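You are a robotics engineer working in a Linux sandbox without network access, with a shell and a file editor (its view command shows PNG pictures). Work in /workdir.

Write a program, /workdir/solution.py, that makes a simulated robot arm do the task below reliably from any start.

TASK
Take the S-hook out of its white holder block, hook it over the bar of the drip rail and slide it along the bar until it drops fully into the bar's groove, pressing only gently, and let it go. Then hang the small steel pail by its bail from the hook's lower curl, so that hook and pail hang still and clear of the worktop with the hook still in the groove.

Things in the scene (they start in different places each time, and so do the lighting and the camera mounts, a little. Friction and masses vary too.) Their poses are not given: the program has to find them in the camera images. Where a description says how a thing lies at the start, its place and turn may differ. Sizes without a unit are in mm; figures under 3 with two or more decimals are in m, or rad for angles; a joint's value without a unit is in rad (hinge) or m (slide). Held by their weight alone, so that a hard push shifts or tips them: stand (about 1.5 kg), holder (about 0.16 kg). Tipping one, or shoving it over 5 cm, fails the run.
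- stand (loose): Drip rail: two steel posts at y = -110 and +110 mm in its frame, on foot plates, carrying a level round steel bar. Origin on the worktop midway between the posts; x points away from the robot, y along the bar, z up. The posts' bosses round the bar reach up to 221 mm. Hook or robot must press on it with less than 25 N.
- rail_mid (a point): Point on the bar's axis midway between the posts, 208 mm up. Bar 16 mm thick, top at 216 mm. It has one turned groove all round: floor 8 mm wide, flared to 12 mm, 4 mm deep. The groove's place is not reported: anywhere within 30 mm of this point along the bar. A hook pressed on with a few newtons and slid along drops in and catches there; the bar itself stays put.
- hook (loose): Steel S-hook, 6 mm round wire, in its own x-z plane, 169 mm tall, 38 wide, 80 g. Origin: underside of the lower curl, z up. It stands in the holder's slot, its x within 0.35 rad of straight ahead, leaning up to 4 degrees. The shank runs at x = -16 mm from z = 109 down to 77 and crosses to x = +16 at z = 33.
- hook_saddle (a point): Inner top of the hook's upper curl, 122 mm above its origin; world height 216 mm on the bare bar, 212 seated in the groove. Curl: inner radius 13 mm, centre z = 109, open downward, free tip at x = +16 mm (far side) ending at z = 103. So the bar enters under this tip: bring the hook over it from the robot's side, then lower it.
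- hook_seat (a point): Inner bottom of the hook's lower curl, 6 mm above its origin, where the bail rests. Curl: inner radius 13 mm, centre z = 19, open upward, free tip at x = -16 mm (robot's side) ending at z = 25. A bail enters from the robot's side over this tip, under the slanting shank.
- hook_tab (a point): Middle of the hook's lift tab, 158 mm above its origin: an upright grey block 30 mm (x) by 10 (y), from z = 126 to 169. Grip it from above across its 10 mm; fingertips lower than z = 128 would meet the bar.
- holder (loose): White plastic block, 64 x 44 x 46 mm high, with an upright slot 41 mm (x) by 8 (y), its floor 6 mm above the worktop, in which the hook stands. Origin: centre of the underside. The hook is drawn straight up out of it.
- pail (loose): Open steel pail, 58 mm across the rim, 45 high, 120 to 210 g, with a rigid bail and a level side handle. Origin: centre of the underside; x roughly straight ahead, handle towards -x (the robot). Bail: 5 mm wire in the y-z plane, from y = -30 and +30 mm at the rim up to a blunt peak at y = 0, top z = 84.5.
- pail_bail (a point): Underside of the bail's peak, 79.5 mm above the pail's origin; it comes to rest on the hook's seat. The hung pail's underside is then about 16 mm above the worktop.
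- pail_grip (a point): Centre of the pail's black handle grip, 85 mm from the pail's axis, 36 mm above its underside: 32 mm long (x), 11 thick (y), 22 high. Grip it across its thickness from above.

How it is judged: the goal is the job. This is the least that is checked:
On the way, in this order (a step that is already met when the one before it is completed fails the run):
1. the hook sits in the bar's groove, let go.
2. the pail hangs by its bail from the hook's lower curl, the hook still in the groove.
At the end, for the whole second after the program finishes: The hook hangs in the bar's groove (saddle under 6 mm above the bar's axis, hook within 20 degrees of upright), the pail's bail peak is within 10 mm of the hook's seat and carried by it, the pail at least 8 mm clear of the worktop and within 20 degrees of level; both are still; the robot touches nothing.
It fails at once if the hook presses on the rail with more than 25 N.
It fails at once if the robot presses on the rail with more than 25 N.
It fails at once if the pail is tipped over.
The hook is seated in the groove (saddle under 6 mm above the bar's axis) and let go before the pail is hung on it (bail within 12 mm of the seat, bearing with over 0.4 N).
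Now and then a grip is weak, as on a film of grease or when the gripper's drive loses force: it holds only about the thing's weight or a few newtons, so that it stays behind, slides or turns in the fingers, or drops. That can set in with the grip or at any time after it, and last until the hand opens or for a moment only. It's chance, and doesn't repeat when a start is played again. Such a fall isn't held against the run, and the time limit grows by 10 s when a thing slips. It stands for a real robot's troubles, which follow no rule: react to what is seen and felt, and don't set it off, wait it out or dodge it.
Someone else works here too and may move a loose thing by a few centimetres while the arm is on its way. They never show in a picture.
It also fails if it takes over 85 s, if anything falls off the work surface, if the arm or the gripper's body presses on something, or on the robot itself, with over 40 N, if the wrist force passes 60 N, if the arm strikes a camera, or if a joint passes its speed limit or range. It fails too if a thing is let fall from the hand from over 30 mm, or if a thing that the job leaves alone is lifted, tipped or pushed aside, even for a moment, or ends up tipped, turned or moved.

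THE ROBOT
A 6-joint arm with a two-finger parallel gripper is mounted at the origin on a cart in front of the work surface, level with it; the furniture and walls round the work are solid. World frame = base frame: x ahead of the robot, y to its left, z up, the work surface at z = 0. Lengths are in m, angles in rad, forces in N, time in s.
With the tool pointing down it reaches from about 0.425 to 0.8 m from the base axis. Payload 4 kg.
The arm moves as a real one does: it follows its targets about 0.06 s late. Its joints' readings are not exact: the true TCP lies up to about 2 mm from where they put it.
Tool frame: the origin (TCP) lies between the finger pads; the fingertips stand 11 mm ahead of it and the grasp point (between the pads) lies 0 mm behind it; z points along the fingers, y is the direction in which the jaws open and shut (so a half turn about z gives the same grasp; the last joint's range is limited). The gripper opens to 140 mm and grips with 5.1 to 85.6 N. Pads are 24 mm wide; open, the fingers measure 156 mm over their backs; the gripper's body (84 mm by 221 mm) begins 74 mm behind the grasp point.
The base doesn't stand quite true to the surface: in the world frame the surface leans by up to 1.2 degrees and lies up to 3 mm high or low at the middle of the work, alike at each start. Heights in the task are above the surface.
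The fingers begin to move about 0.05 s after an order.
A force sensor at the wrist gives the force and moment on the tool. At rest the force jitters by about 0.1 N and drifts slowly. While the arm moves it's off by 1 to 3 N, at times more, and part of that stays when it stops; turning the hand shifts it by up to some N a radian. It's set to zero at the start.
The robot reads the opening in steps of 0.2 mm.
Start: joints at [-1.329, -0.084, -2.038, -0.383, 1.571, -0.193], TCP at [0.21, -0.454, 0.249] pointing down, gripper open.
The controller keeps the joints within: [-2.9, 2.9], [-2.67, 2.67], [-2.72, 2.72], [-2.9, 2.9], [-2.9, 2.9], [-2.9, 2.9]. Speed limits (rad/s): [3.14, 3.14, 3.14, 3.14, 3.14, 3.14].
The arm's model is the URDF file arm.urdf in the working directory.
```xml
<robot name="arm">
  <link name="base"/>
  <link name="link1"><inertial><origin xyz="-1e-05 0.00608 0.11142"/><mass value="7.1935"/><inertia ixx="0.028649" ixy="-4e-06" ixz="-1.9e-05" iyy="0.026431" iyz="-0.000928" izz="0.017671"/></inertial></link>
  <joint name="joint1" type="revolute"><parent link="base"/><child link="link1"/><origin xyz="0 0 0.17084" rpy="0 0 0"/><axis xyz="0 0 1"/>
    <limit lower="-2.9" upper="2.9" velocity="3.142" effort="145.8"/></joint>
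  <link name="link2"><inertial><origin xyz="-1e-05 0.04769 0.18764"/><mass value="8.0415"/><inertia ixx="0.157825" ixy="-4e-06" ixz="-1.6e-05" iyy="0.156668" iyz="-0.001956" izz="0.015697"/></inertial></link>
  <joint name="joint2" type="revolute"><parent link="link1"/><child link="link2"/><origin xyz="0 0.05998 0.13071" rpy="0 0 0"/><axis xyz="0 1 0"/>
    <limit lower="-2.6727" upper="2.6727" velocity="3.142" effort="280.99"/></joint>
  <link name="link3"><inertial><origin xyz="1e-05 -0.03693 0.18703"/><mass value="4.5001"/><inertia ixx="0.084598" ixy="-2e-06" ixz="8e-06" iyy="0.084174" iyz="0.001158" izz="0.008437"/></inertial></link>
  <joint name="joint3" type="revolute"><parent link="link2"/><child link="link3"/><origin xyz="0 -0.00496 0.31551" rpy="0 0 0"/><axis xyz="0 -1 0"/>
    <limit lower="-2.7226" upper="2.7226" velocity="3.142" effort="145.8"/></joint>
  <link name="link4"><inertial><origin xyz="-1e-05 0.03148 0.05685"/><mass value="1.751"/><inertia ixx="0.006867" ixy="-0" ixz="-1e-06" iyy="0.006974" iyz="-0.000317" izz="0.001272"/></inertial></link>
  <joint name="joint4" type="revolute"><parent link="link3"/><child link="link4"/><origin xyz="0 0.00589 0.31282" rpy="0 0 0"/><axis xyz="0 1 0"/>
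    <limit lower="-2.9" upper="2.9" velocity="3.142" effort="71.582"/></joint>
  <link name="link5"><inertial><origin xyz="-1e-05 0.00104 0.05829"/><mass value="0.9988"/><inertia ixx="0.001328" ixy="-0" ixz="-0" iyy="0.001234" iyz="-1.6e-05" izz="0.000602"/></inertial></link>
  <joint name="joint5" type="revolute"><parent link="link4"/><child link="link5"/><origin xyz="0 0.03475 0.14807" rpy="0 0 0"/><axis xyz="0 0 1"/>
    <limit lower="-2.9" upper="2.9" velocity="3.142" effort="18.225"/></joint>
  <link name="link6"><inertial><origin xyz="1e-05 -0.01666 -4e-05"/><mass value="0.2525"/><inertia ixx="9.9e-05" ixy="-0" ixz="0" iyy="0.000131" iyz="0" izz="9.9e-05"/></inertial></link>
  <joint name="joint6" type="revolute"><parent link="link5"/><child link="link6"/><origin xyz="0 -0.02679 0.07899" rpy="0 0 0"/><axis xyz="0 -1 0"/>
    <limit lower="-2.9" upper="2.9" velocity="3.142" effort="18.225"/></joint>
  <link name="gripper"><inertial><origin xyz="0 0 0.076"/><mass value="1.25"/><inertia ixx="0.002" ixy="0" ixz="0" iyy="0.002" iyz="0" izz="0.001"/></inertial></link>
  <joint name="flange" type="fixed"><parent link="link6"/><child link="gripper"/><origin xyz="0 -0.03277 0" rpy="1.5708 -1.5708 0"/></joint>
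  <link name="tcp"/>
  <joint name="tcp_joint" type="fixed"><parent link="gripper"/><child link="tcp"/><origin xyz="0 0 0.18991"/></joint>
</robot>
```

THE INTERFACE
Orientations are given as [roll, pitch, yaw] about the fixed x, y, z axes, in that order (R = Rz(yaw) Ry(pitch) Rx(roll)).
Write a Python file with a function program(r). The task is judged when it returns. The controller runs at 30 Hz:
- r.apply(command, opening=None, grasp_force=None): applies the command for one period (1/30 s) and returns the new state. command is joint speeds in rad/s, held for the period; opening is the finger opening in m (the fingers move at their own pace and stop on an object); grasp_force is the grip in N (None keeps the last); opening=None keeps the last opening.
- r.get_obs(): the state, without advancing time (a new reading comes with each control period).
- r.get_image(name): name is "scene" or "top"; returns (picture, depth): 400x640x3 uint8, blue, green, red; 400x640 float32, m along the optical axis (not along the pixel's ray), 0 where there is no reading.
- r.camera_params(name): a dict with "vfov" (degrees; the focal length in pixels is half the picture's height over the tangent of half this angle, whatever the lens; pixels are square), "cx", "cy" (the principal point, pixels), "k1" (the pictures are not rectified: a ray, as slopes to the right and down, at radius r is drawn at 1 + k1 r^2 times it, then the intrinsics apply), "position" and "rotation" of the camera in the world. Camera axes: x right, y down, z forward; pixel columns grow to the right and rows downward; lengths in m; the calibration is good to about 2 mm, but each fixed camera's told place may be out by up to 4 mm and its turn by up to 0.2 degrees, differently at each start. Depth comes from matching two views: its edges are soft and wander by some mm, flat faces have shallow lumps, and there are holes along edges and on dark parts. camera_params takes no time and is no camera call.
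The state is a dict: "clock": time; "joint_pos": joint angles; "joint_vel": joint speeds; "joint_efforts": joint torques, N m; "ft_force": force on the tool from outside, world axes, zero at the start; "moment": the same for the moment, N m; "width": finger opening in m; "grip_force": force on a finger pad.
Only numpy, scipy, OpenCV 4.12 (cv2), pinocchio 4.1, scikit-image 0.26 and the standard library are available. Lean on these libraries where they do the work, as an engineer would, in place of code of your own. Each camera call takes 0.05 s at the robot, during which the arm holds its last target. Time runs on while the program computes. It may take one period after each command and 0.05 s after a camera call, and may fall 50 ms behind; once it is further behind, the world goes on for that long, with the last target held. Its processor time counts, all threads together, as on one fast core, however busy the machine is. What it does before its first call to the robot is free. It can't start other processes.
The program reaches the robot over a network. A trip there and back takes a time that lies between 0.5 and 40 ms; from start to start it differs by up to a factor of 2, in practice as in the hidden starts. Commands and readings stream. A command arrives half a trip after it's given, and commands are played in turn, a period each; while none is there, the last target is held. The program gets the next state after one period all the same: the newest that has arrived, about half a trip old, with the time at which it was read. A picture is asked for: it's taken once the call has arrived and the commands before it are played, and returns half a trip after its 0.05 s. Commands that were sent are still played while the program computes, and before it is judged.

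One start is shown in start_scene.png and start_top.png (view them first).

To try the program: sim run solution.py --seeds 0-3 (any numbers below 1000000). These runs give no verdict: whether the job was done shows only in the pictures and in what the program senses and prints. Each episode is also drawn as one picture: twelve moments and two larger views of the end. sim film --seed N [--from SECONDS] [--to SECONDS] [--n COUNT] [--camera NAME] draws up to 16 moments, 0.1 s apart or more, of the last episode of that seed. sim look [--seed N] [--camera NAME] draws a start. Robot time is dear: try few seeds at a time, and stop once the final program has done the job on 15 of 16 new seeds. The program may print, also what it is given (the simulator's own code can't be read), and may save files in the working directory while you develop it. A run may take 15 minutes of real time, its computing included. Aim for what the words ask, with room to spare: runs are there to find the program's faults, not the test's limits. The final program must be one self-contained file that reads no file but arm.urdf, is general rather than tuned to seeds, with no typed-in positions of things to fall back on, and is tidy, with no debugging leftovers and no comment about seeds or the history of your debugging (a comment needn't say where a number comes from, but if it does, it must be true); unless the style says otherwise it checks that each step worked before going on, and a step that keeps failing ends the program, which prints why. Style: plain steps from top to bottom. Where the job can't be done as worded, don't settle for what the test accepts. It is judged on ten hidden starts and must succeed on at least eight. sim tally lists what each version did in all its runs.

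View /workdir/start_scene.png

View /workdir/start_top.png

```bash
cd /workdir; ls -la; sim --help; sim run --help; sim film --help; sim look --help; nproc; python3 -V
```

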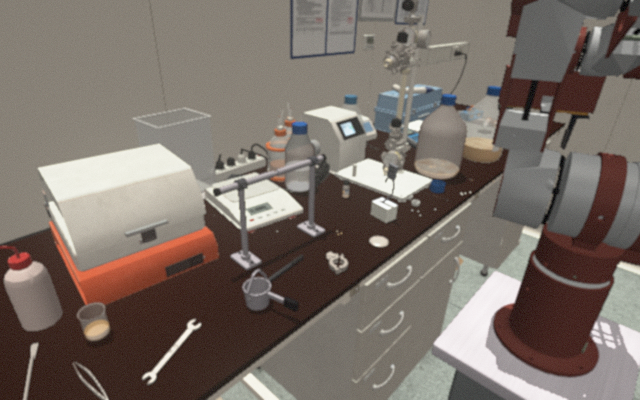

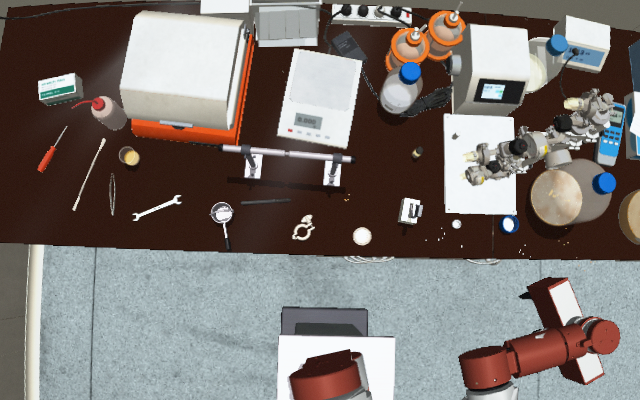

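```text
total 868
drwxr-xr-x  3 agent agent   4096 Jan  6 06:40 .
drwxr-xr-x 23 root  root    4096 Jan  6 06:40 ..
-rw-r--r--  1 agent agent   3069 Jan  1  1970 arm.urdf
drwxr-xr-x  2 agent agent   4096 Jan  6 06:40 pics
-rw-r--r--  1 agent agent 442798 Jan  1  1970 start_scene.png
-rw-r--r--  1 agent agent 421890 Jan  1  1970 start_top.png
usage: sim [-h] {run,look,film,tally} ...

positional arguments:
  {run,look,film,tally}

options:
  -h, --help            show this help message and exit
usage: sim run [-h] [--seeds SEEDS] [--film] program

positional arguments:
  program

options:
  -h, --help     show this help message and exit
  --seeds SEEDS
  --film
usage: sim film [-h] [--seed SEED] [--from START] [--to STOP] [--n N]
                [--camera CAMERA]

options:
  -h, --help       show this help message and exit
  --seed SEED
  --from START
  --to STOP
  --n N
  --camera CAMERA
usage: sim look [-h] [--seed SEED] [--camera CAMERA]

options:
  -h, --help       show this help message and exit
  --seed SEED
  --camera CAMERA
4
Python 3.13.15
```

```bash
cd /workdir; mkdir -p dev data; cat > dev/cap.py <<'E'
import numpy as np, pickle, time, os
def program(r):
    o=r.get_obs(); print(o)
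    d={}
    for n in ('scene','top'):
        d[n]=[r.get_image(n) for i in range(6)]
        d[n+'_p']=r.camera_params(n); print(d[n+'_p'])
    print(r.get_obs()['clock'], os.getcwd(), [a for a in dir(r) if not a.startswith('_')])
    k=len([f for f in os.listdir('/workdir/data') if f.startswith('cap')])
    pickle.dump(d,open(f'/workdir/data/cap_{time.time():.3f}.pkl','wb'))
E
sim run dev/cap.py --seeds 0-5; ls data pics; sim tally
```

```text
seed 0: ran (2.3 s)
  peaks (forces smoothed over 0.04 s; joint_speed as a share of its limit): {'wrist_N': 0.1, 'joint_speed': 0.0}
  printed:
    {'clock': 0.0, 'joint_pos': array([-1.32950301, -0.07903438, -2.03797073, -0.37858381,  1.57082759,
           -0.19252014]), 'joint_vel': array([ 0.00149484, -0.00110729, -0.00283137, -0.00154029, -0.00301047,
            0.00014915]), 'joint_efforts': array([ 1.30784276e-01, -2.41869599e+01,  2.75396170e+01, -6.10182099e+00,
           -1.17289439e-02,  2.02015286e-02]), 'ft_force': array([0., 0., 0.]), 'moment': array([-4.90963334e-05, -6.90801096e-04,  4.17872767e-04]), 'grip_force': 0.0, 'width': 0.14043}
    {'vfov': 54.77162754800243, 'cx': 313.25333244861946, 'cy': 201.31555521087407, 'k1': -0.000949473482565898, 'position': array([-0.04604706,  0.71520709,  0.5385279 ]), 'rotation': array([-2.02146996,  0.02187384, -2.45413936])}
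    {'vfov': 41.48958534272672, 'cx': 312.1474032924122, 'cy': 203.6032649611841, 'k1': -0.1781198253574344, 'position': array([0.34250427, 0.13170588, 1.4455152 ]), 'rotation': array([-3.00986532, -0.01421299, -1.56678508])}
    0.9833 /workdir ['MotionError', 'apply', 'camera_params', 'get_image', 'get_obs']
seed 1: ran (2.2 s)
  peaks (forces smoothed over 0.04 s; joint_speed as a share of its limit): {'wrist_N': 0.1, 'joint_speed': 0.0}
  printed:
    {'clock': 0.0, 'joint_pos': array([-1.32949407, -0.07902619, -2.03798319, -0.37859271,  1.57083012,
           -0.1924965 ]), 'joint_vel': array([-0.00107168,  0.00070193, -0.00228398, -0.00015011,  0.00413135,
            0.00338751]), 'joint_efforts': array([  0.14171532, -24.25305981,  27.56456544,  -6.0943351 ,
             0.04397321,   0.04697959]), 'ft_force': array([0., 0., 0.]), 'moment': array([0.00800678, 0.00533754, 0.00301704]), 'grip_force': 0.0, 'width': 0.14043}
    {'vfov': 54.77162754800243, 'cx': 313.25333244861946, 'cy': 201.31555521087407, 'k1': -0.000949473482565898, 'position': array([-0.03077431,  0.73306252,  0.54300868]), 'rotation': array([-2.02682372e+00,  1.58701631e-03, -2.41067445e+00])}
    {'vfov': 41.48958534272672, 'cx': 312.1474032924122, 'cy': 203.6032649611841, 'k1': -0.1781198253574344, 'position': array([0.34477465, 0.12022625, 1.44277452]), 'rotation': array([-3.0342405 , -0.0179484 , -1.59018945])}
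    0.8917 /workdir ['MotionError', 'apply', 'camera_params', 'get_image', 'get_obs']
seed 2: ran (2.18 s)
  peaks (forces smoothed over 0.04 s; joint_speed as a share of its limit): {'wrist_N': 0.1, 'joint_speed': 0.0}
  printed:
    {'clock': 0.0, 'joint_pos': array([-1.32948204, -0.07902589, -2.03797744, -0.37858465,  1.57082039,
           -0.19248933]), 'joint_vel': array([-0.0015345 , -0.00161528,  0.00324545,  0.00134343,  0.00233301,
           -0.00257985]), 'joint_efforts': array([ 1.30965360e-01, -2.42974929e+01,  2.75376471e+01, -6.10282588e+00,
           -7.15505004e-03, -3.62716975e-02]), 'ft_force': array([0., 0., 0.]), 'moment': array([-0.00012291,  0.00116321,  0.00087717]), 'grip_force': 0.0, 'width': 0.14043}
    {'vfov': 54.77162754800243, 'cx': 313.25333244861946, 'cy': 201.31555521087407, 'k1': -0.000949473482565898, 'position': array([-0.05014838,  0.71342345,  0.54909564]), 'rotation': array([-2.03136808, -0.00496166, -2.42401847])}
    {'vfov': 41.48958534272672, 'cx': 312.1474032924122, 'cy': 203.6032649611841, 'k1': -0.1781198253574344, 'position': array([0.32909878, 0.1139799 , 1.4693726 ]), 'rotation': array([-3.01417476, -0.00603305, -1.59975313])}
    0.875 /workdir ['MotionError', 'apply', 'camera_params', 'get_image', 'get_obs']
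seed 3: ran (2.24 s)
  peaks (forces smoothed over 0.04 s; joint_speed as a share of its limit): {'wrist_N': 0.1, 'joint_speed': 0.0}
  printed:
    {'clock': 0.0, 'joint_pos': array([-1.32949071, -0.0790275 , -2.03798637, -0.37858566,  1.57084215,
           -0.1925012 ]), 'joint_vel': array([-0.00214571,  0.00190205,  0.00129148,  0.00208223, -0.00064903,
           -0.00170829]), 'joint_efforts': array([ 8.87759912e-02, -2.43721450e+01,  2.75262910e+01, -6.04627367e+00,
            1.66316917e-02, -7.19021215e-03]), 'ft_force': array([0., 0., 0.]), 'moment': array([-0.00630329,  0.00098727,  0.00480516]), 'grip_force': 0.0, 'width': 0.14043}
    {'vfov': 54.77162754800243, 'cx': 313.25333244861946, 'cy': 201.31555521087407, 'k1': -0.000949473482565898, 'position': array([-0.04127601,  0.72469726,  0.55314383]), 'rotation': array([-2.02571947, -0.02352153, -2.40750516])}
    {'vfov': 41.48958534272672, 'cx': 312.1474032924122, 'cy': 203.6032649611841, 'k1': -0.1781198253574344, 'position': array([0.34461543, 0.11337365, 1.46483168]), 'rotation': array([-3.02694275, -0.00690264, -1.58333286])}
    0.9333 /workdir ['MotionError', 'apply', 'camera_params', 'get_image', 'get_obs']
seed 4: ran (2.33 s)
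  peaks (forces smoothed over 0.04 s; joint_speed as a share of its limit): {'wrist_N': 0.1, 'joint_speed': 0.0}
  printed:
    {'clock': 0.0, 'joint_pos': array([-1.32949197, -0.07902582, -2.03797997, -0.3785785 ,  1.57083198,
           -0.19250181]), 'joint_vel': array([-0.0007667 ,  0.00092654, -0.00017034, -0.00165229, -0.00162883,
            0.00103199]), 'joint_efforts': array([  0.12217448, -24.33660367,  27.5260652 ,  -6.08283619,
            -0.05223508,  -0.02754559]), 'ft_force': array([0., 0., 0.]), 'moment': array([ 0.00111816, -0.00209132,  0.00978636]), 'grip_force': 0.0, 'width': 0.14043}
    {'vfov': 54.77162754800243, 'cx': 313.25333244861946, 'cy': 201.31555521087407, 'k1': -0.000949473482565898, 'position': array([-0.03464511,  0.73623051,  0.56280955]), 'rotation': array([-2.04173344, -0.00873609, -2.42809884])}
    {'vfov': 41.48958534272672, 'cx': 312.1474032924122, 'cy': 203.6032649611841, 'k1': -0.1781198253574344, 'position': array([0.34657294, 0.11869298, 1.44027781]), 'rotation': array([-3.00731765, -0.01689226, -1.60234146])}
    1.0167 /workdir ['MotionError', 'apply', 'camera_params', 'get_image', 'get_obs']
seed 5: ran (2.18 s)
  peaks (forces smoothed over 0.04 s; joint_speed as a share of its limit): {'wrist_N': 0.1, 'joint_speed': 0.0}
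  printed:
    {'clock': 0.0, 'joint_pos': array([-1.32949004, -0.07903529, -2.03798229, -0.37859929,  1.57083368,
           -0.19251304]), 'joint_vel': array([ 6.47420706e-04,  3.96460492e-03, -9.24087761e-04, -3.30819150e-03,
            1.22801356e-03,  9.08006243e-05]), 'joint_efforts': array([ 1.27160507e-01, -2.44289900e+01,  2.74755764e+01, -6.05960296e+00,
           -6.57641819e-02,  2.35063243e-02]), 'ft_force': array([0., 0., 0.]), 'moment': array([-0.0094183 , -0.00331252, -0.00080351]), 'grip_force': 0.0, 'width': 0.14043}
    {'vfov': 54.77162754800243, 'cx': 313.25333244861946, 'cy': 201.31555521087407, 'k1': -0.000949473482565898, 'position': array([-0.04011303,  0.74162631,  0.54035114]), 'rotation': array([-1.99042708,  0.00940329, -2.41230625])}
    {'vfov': 41.48958534272672, 'cx': 312.1474032924122, 'cy': 203.6032649611841, 'k1': -0.1781198253574344, 'position': array([0.32014947, 0.11959432, 1.46949731]), 'rotation': array([-3.0022678 , -0.01343383, -1.58927754])}
    0.8667 /workdir ['MotionError', 'apply', 'camera_params', 'get_image', 'get_obs']
6 run
data:
cap_1799217691.922.pkl
cap_1799217693.213.pkl
cap_1799217693.273.pkl
cap_1799217694.252.pkl
cap_1799217709.848.pkl
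cap_1799217710.841.pkl

pics:
version 1, dev/cap.py: 6 runs, on seeds 0-5; peak wrist force 0 N, highest fall 0 mm, largest shift of a thing to be left alone 0 mm
The program as it stands hasn't run.
```

```bash
cd /workdir; cat > dev/lib.py <<'E'
import numpy as np, pickle, glob, cv2
from scipy.spatial.transform import Rotation as Rot
class Cam:
    def __init__(s,p):
        s.f=200/np.tan(np.radians(p['vfov'])/2); s.c=np.array([p['cx'],p['cy']]); s.k=p['k1']
        s.t=np.array(p['position']); s.R=Rot.from_euler('xyz',p['rotation']).as_matrix()
    def proj(s,P):
        q=(np.asarray(P)-s.t)@s.R; u=q[...,:2]/q[...,2:]
        return s.c+s.f*u*(1+s.k*(u**2).sum(-1,keepdims=True))
    def rays(s,uv):
        d=(uv-s.c)/s.f; u=d.copy()
        for i in range(12): u=d/(1+s.k*(u**2).sum(-1,keepdims=True))
        return np.concatenate([u,np.ones_like(u[...,:1])],-1)@s.R.T
    def cloud(s,D):
        uv=np.stack(np.meshgrid(np.arange(640.),np.arange(400.)),-1)
        return s.t+s.rays(uv)*D[...,None]
caps=[pickle.load(open(f,'rb')) for f in sorted(glob.glob('/workdir/data/cap_*'))]
E
cat > dev/v1.py <<'E'
from lib import *
rows=[]
for d in caps:
    print(d['top_p']['position'])
for n,(x0,x1,y0,y1) in (('scene',(190,440,130,330)),('top',(190,450,120,270))):
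    ims=[d[n][0][0][y0:y1,x0:x1] for d in caps]
    m=np.vstack([np.hstack(ims[:3]),np.hstack(ims[3:])])
    cv2.imwrite(f'/workdir/pics/m_{n}.png',cv2.resize(m,None,fx=2.5,fy=2.5,interpolation=cv2.INTER_CUBIC))
    d=caps[0]; c=Cam(d[n+'_p'])
    out=[]
    for D in (d[n][0][1],np.median([a[1] for a in d[n]],0)):
        z=c.cloud(D)[...,2]
        v=cv2.applyColorMap(np.clip((z+.02)/.26*255,0,255).astype(np.uint8),cv2.COLORMAP_TURBO); v[D==0]=0
        out.append(v[y0:y1,x0:x1])
    im=np.mean([a[0] for a in d[n]],0).astype(np.uint8)
    m=np.vstack([np.hstack([d[n][0][0][y0:y1,x0:x1],im[y0:y1,x0:x1]]),np.hstack(out)])
    cv2.imwrite(f'/workdir/pics/d_{n}.png',cv2.resize(m,None,fx=4,fy=4,interpolation=cv2.INTER_NEAREST))
E
cd dev; python3 v1.py
```

View /workdir/pics/m_scene.png

View /workdir/pics/m_top.png

View /workdir/pics/d_scene.png

View /workdir/pics/d_top.png

```text
[0.34461543 0.11337365 1.46483168]
[0.32909878 0.1139799  1.4693726 ]
[0.34477465 0.12022625 1.44277452]
[0.34250427 0.13170588 1.4455152 ]
[0.34657294 0.11869298 1.44027781]
[0.32014947 0.11959432 1.46949731]
```

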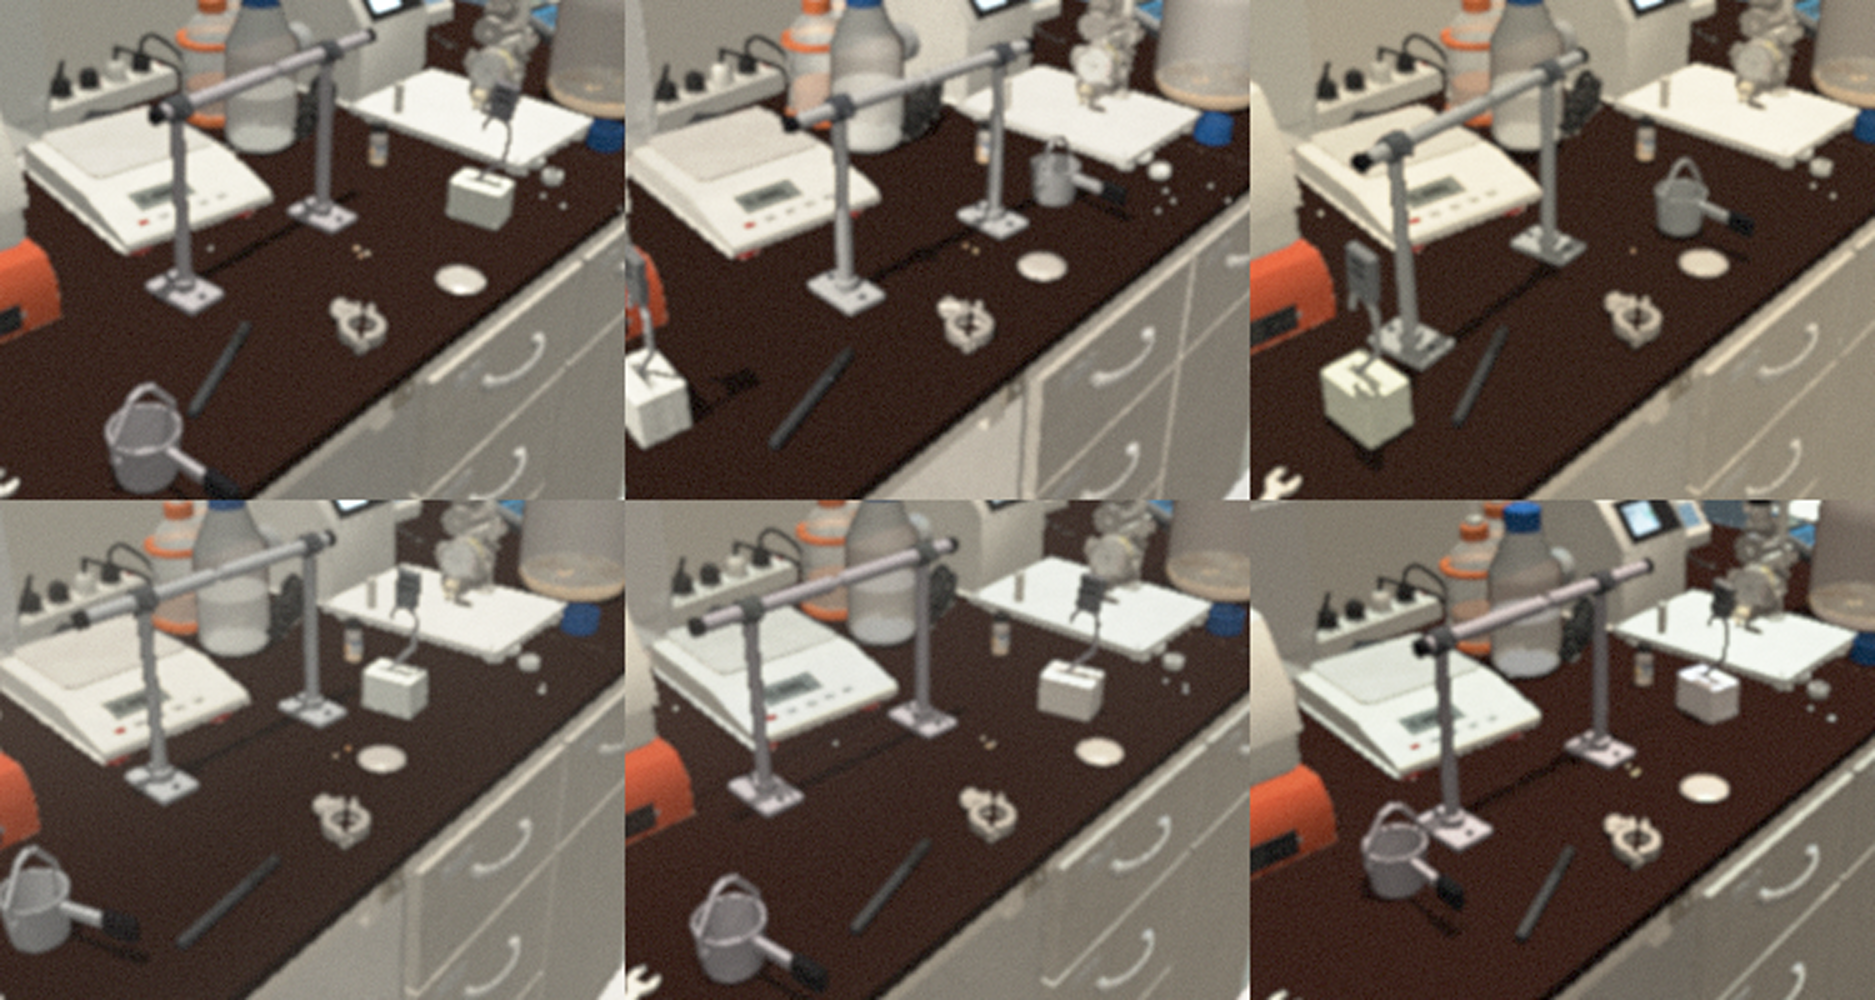

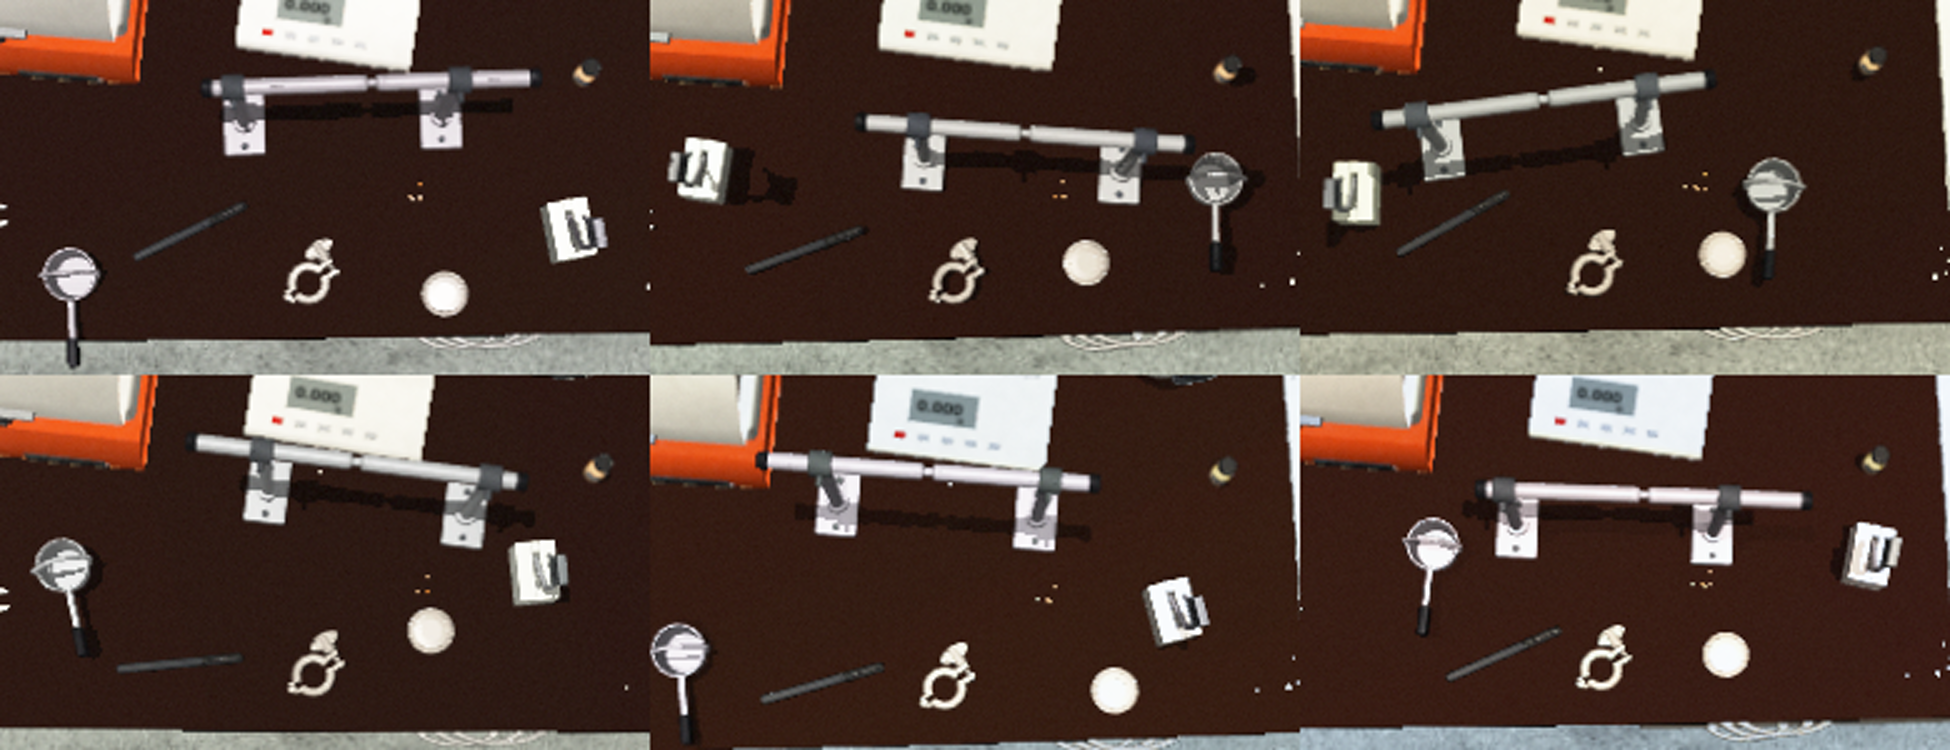

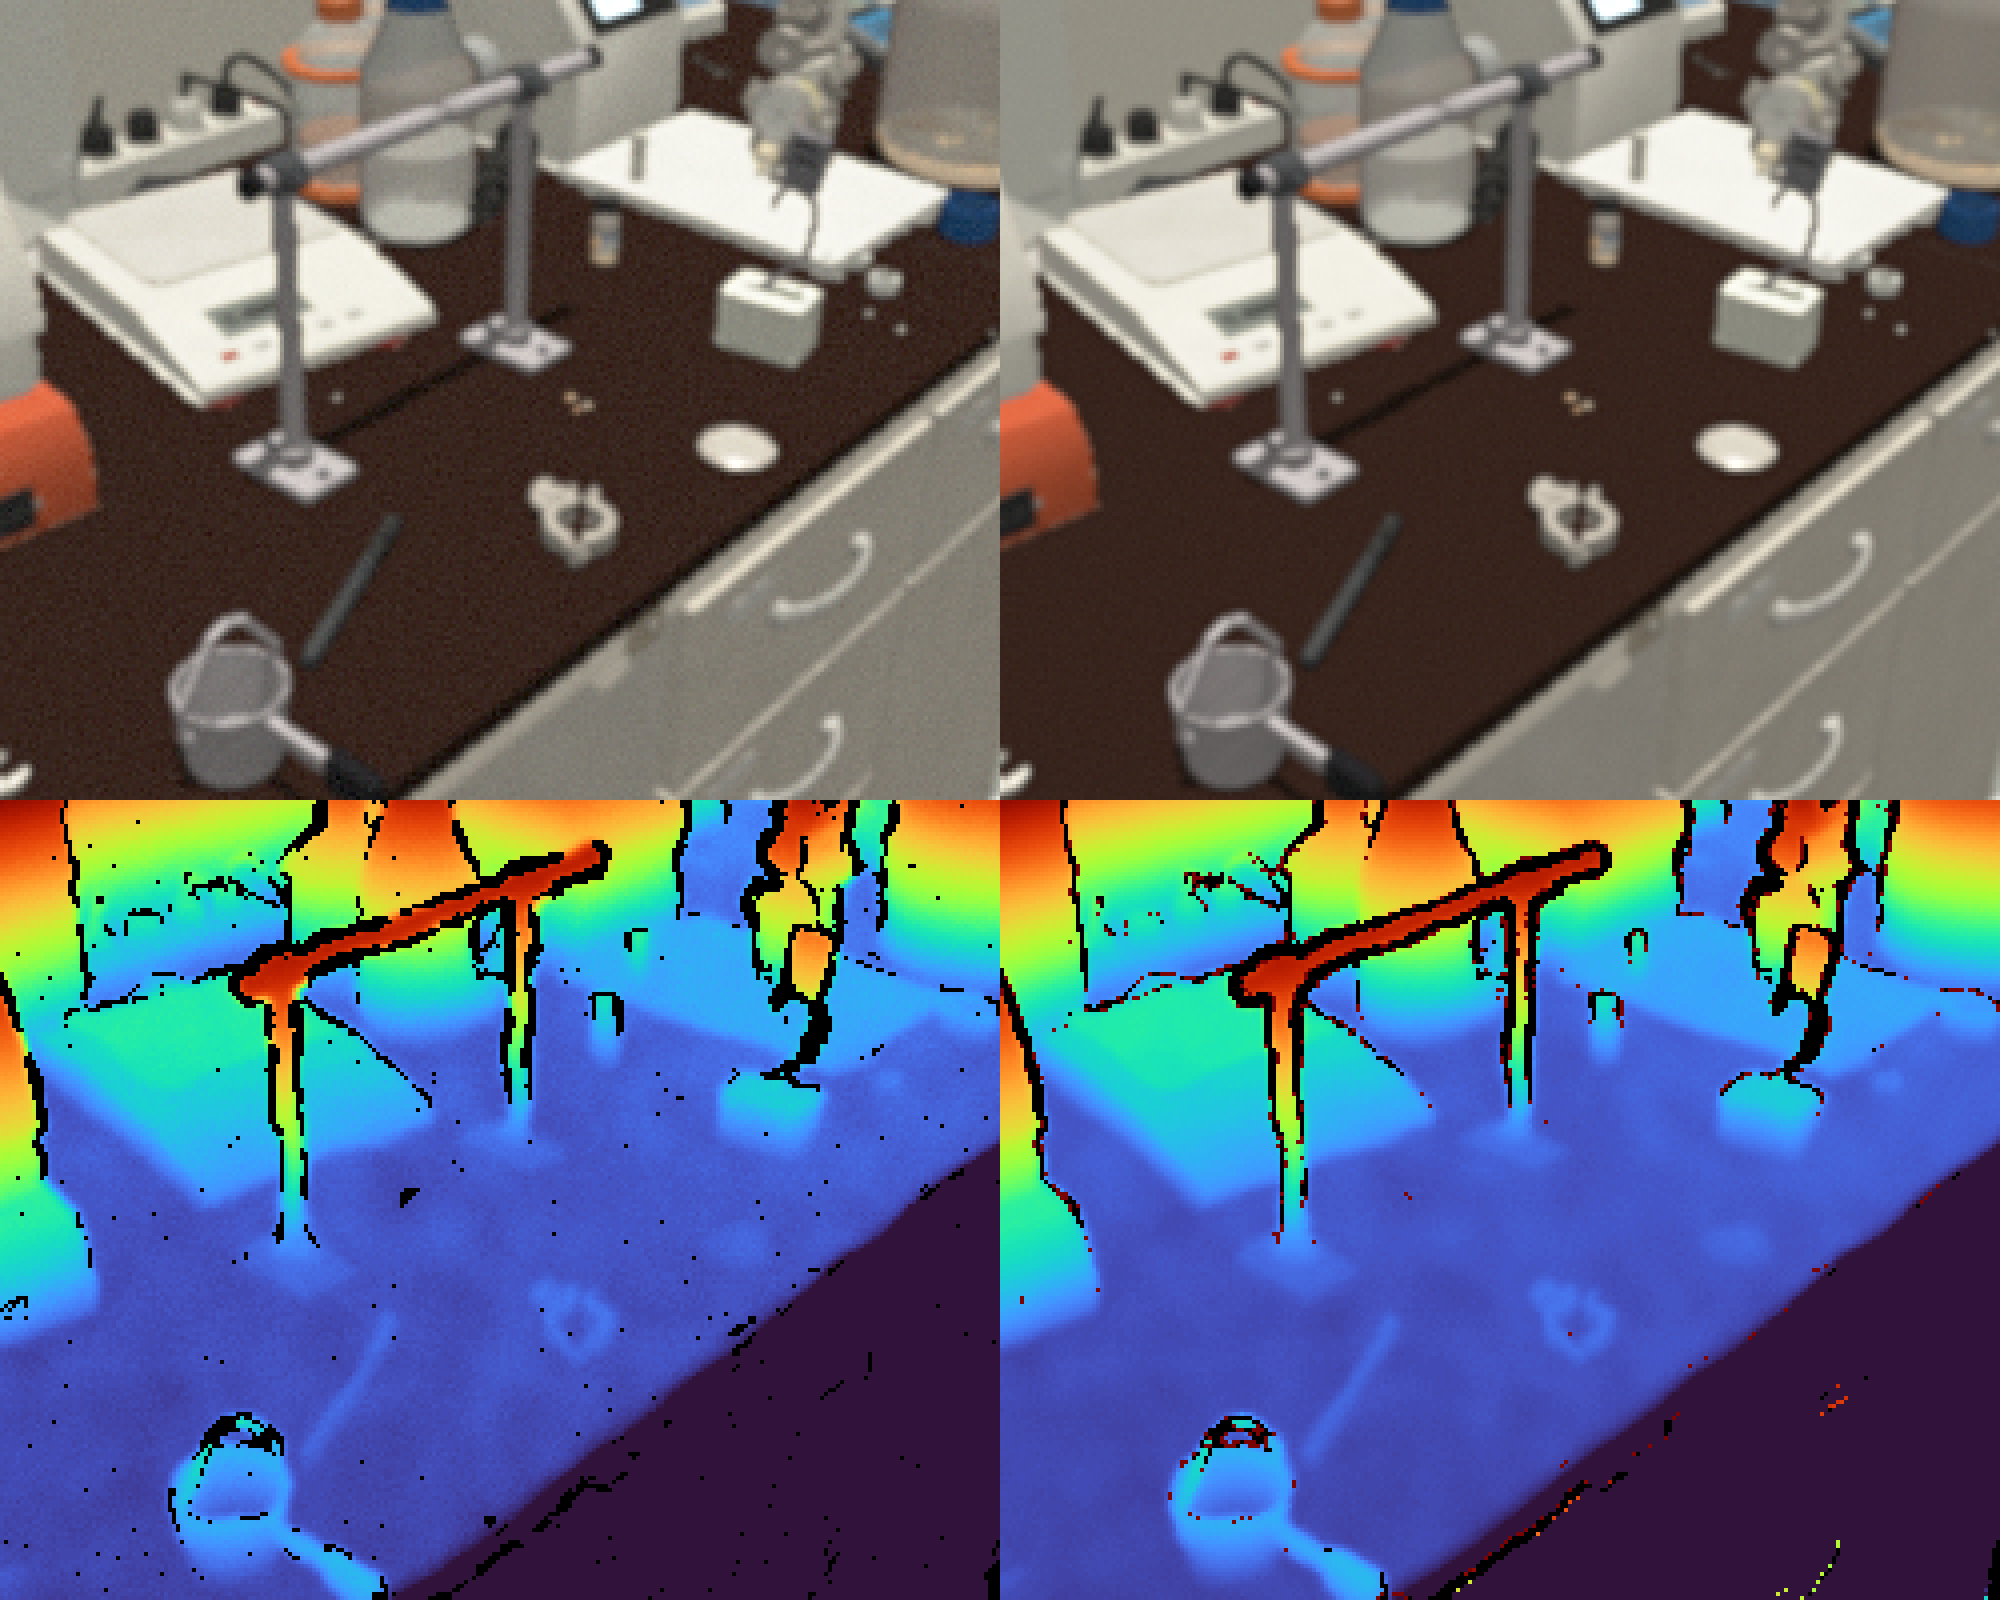

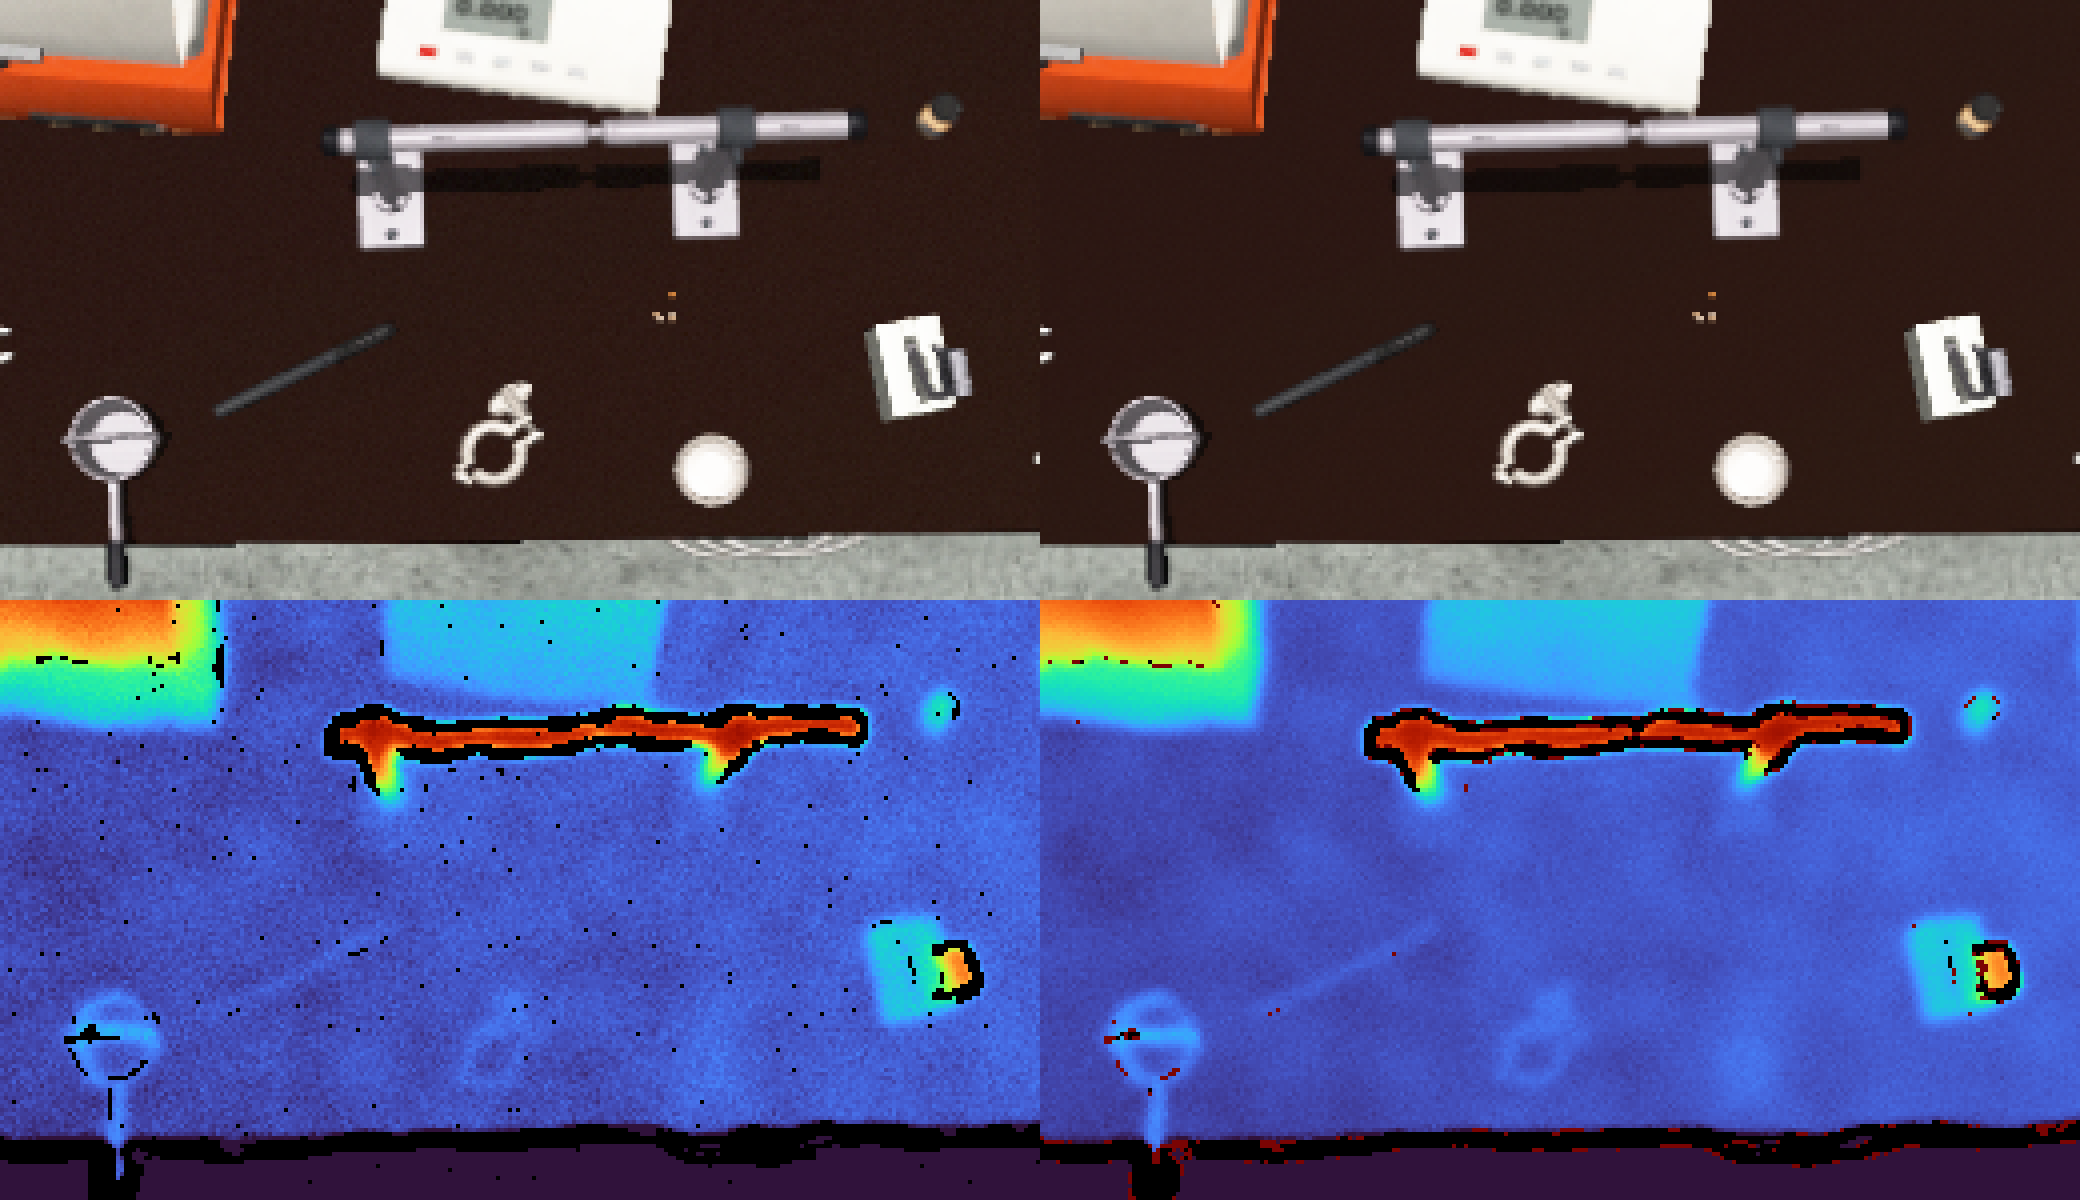

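```bash
cd /workdir/dev; cat > v2.py <<'E'
from lib import *
import pinocchio as pin
np.set_printoptions(precision=4,suppress=True)
for d in caps:
  for n in ('top','scene'):
    c=Cam(d[n+'_p']); 
    for k in (0,1):
      D=d[n][k][1]; P=c.cloud(D)[D>0]
      P=P[(P[:,0]>.42)&(P[:,0]<.8)&(abs(P[:,1]-.1)<.45)&(abs(P[:,2])<.02)]
      A=np.c_[P[:,0]-.6,P[:,1]-.1,np.ones(len(P))]; w=np.ones(len(P),bool)
      for t in (.008,.005,.004,.004,.004):
        s=np.linalg.lstsq(A[w],P[w,2],rcond=None)[0]; e=P[:,2]-A@s; w=abs(e)<t
      print(n,s,e[w].std().round(4),end=' | ')
  print()
d=caps[0]; H=np.zeros((280,400))
for n in ('top','scene'):
    c=Cam(d[n+'_p']); D=d[n][0][1]; P=c.cloud(D)[D>0]
    i=((1.2-P[:,0])/.005).astype(int); j=((1-P[:,1])/.005).astype(int); k=(i>=0)&(i<280)&(j>=0)&(j<400)
    np.maximum.at(H,(i[k],j[k]),P[k,2]+.03)
v=cv2.resize(cv2.applyColorMap(np.clip(H/.6*255,0,255).astype(np.uint8),cv2.COLORMAP_TURBO),None,fx=4,fy=4,interpolation=0)
for x in np.arange(0,1.2,.2): cv2.line(v,(0,int((1.2-x)*800)),(1600,int((1.2-x)*800)),(255,255,255)); cv2.putText(v,f'{x:.1f}',(0,int((1.2-x)*800)),0,.6,(255,255,255))
for y in np.arange(-.8,1,.2): cv2.line(v,(int((1-y)*800),0),(int((1-y)*800),1200),(255,255,255)); cv2.putText(v,f'{y:.1f}',(int((1-y)*800),20),0,.6,(255,255,255))
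cv2.imwrite('../pics/h.png',v)
m=pin.buildModelFromUrdf('../arm.urdf'); dd=m.createData()
for q in ([-1.329, -0.084, -2.038, -0.383, 1.571, -0.193],[-1.3295,-0.0790,-2.0380,-0.3786,1.5708,-.1925]):
  pin.framesForwardKinematics(m,dd,np.array(q)); print(dd.oMf[m.getFrameId('tcp')]); print([dd.oMi[i].translation for i in range(1,7)])
E
python3 v2.py
```

View /workdir/pics/h.png

```text
top [ 0.0056 -0.0153  0.0048] 0.0021 | top [ 0.0047 -0.0144  0.0045] 0.0021 | scene [ 0.006  -0.0144  0.0038] 0.0017 | scene [ 0.0068 -0.0137  0.0039] 0.0017 | 
top [ 0.0114 -0.0107  0.0081] 0.0022 | top [ 0.0124 -0.0108  0.008 ] 0.0022 | scene [ 0.0093 -0.0086 -0.0022] 0.0016 | scene [ 0.01   -0.0084 -0.0023] 0.0017 | 
top [ 0.004  -0.01    0.0039] 0.0022 | top [ 0.0034 -0.0103  0.0039] 0.0022 | scene [ 0.0064 -0.0093  0.0004] 0.0017 | scene [ 0.0076 -0.0094  0.0005] 0.0016 | 
top [ 0.0052 -0.0131  0.0041] 0.0022 | top [ 0.004  -0.0116  0.0041] 0.0022 | scene [ 0.0058 -0.0087 -0.0003] 0.0017 | scene [ 0.0047 -0.009  -0.0004] 0.0017 | 
top [ 0.0056 -0.013   0.    ] 0.0021 | top [ 0.0034 -0.0123  0.0002] 0.0021 | scene [ 0.0059 -0.0129  0.0043] 0.0017 | scene [ 0.0061 -0.0126  0.0043] 0.0017 | 
top [ 0.0075 -0.0101 -0.0022] 0.0022 | top [ 0.0047 -0.0112 -0.0019] 0.0022 | scene [ 0.0086 -0.0127  0.0036] 0.0017 | scene [ 0.0086 -0.0126  0.0036] 0.0017 | 
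  R =
    0.421222    -0.906957  0.000152311
   -0.906957    -0.421222  0.000248064
-0.000160827  -0.00024263           -1
  p =  0.210416 -0.453477   0.24947

[array([0.    , 0.    , 0.1708]), array([0.0582, 0.0144, 0.3015]), array([0.0471, 0.0389, 0.6159]), array([ 0.1223, -0.2414,  0.499 ]), array([ 0.1915, -0.3768,  0.499 ]), array([ 0.2104, -0.4535,  0.4721])]
  R =
   0.420304    -0.90738 -0.00228797
  -0.907334   -0.420307  0.00932772
-0.00942544 -0.00184453   -0.999954
  p =  0.209813 -0.452263  0.246026

[array([0.    , 0.    , 0.1708]), array([0.0582, 0.0143, 0.3015]), array([0.0475, 0.0373, 0.6161]), array([ 0.1224, -0.2424,  0.4977]), array([ 0.1915, -0.3779,  0.4962]), array([ 0.2103, -0.4543,  0.4687])]
```

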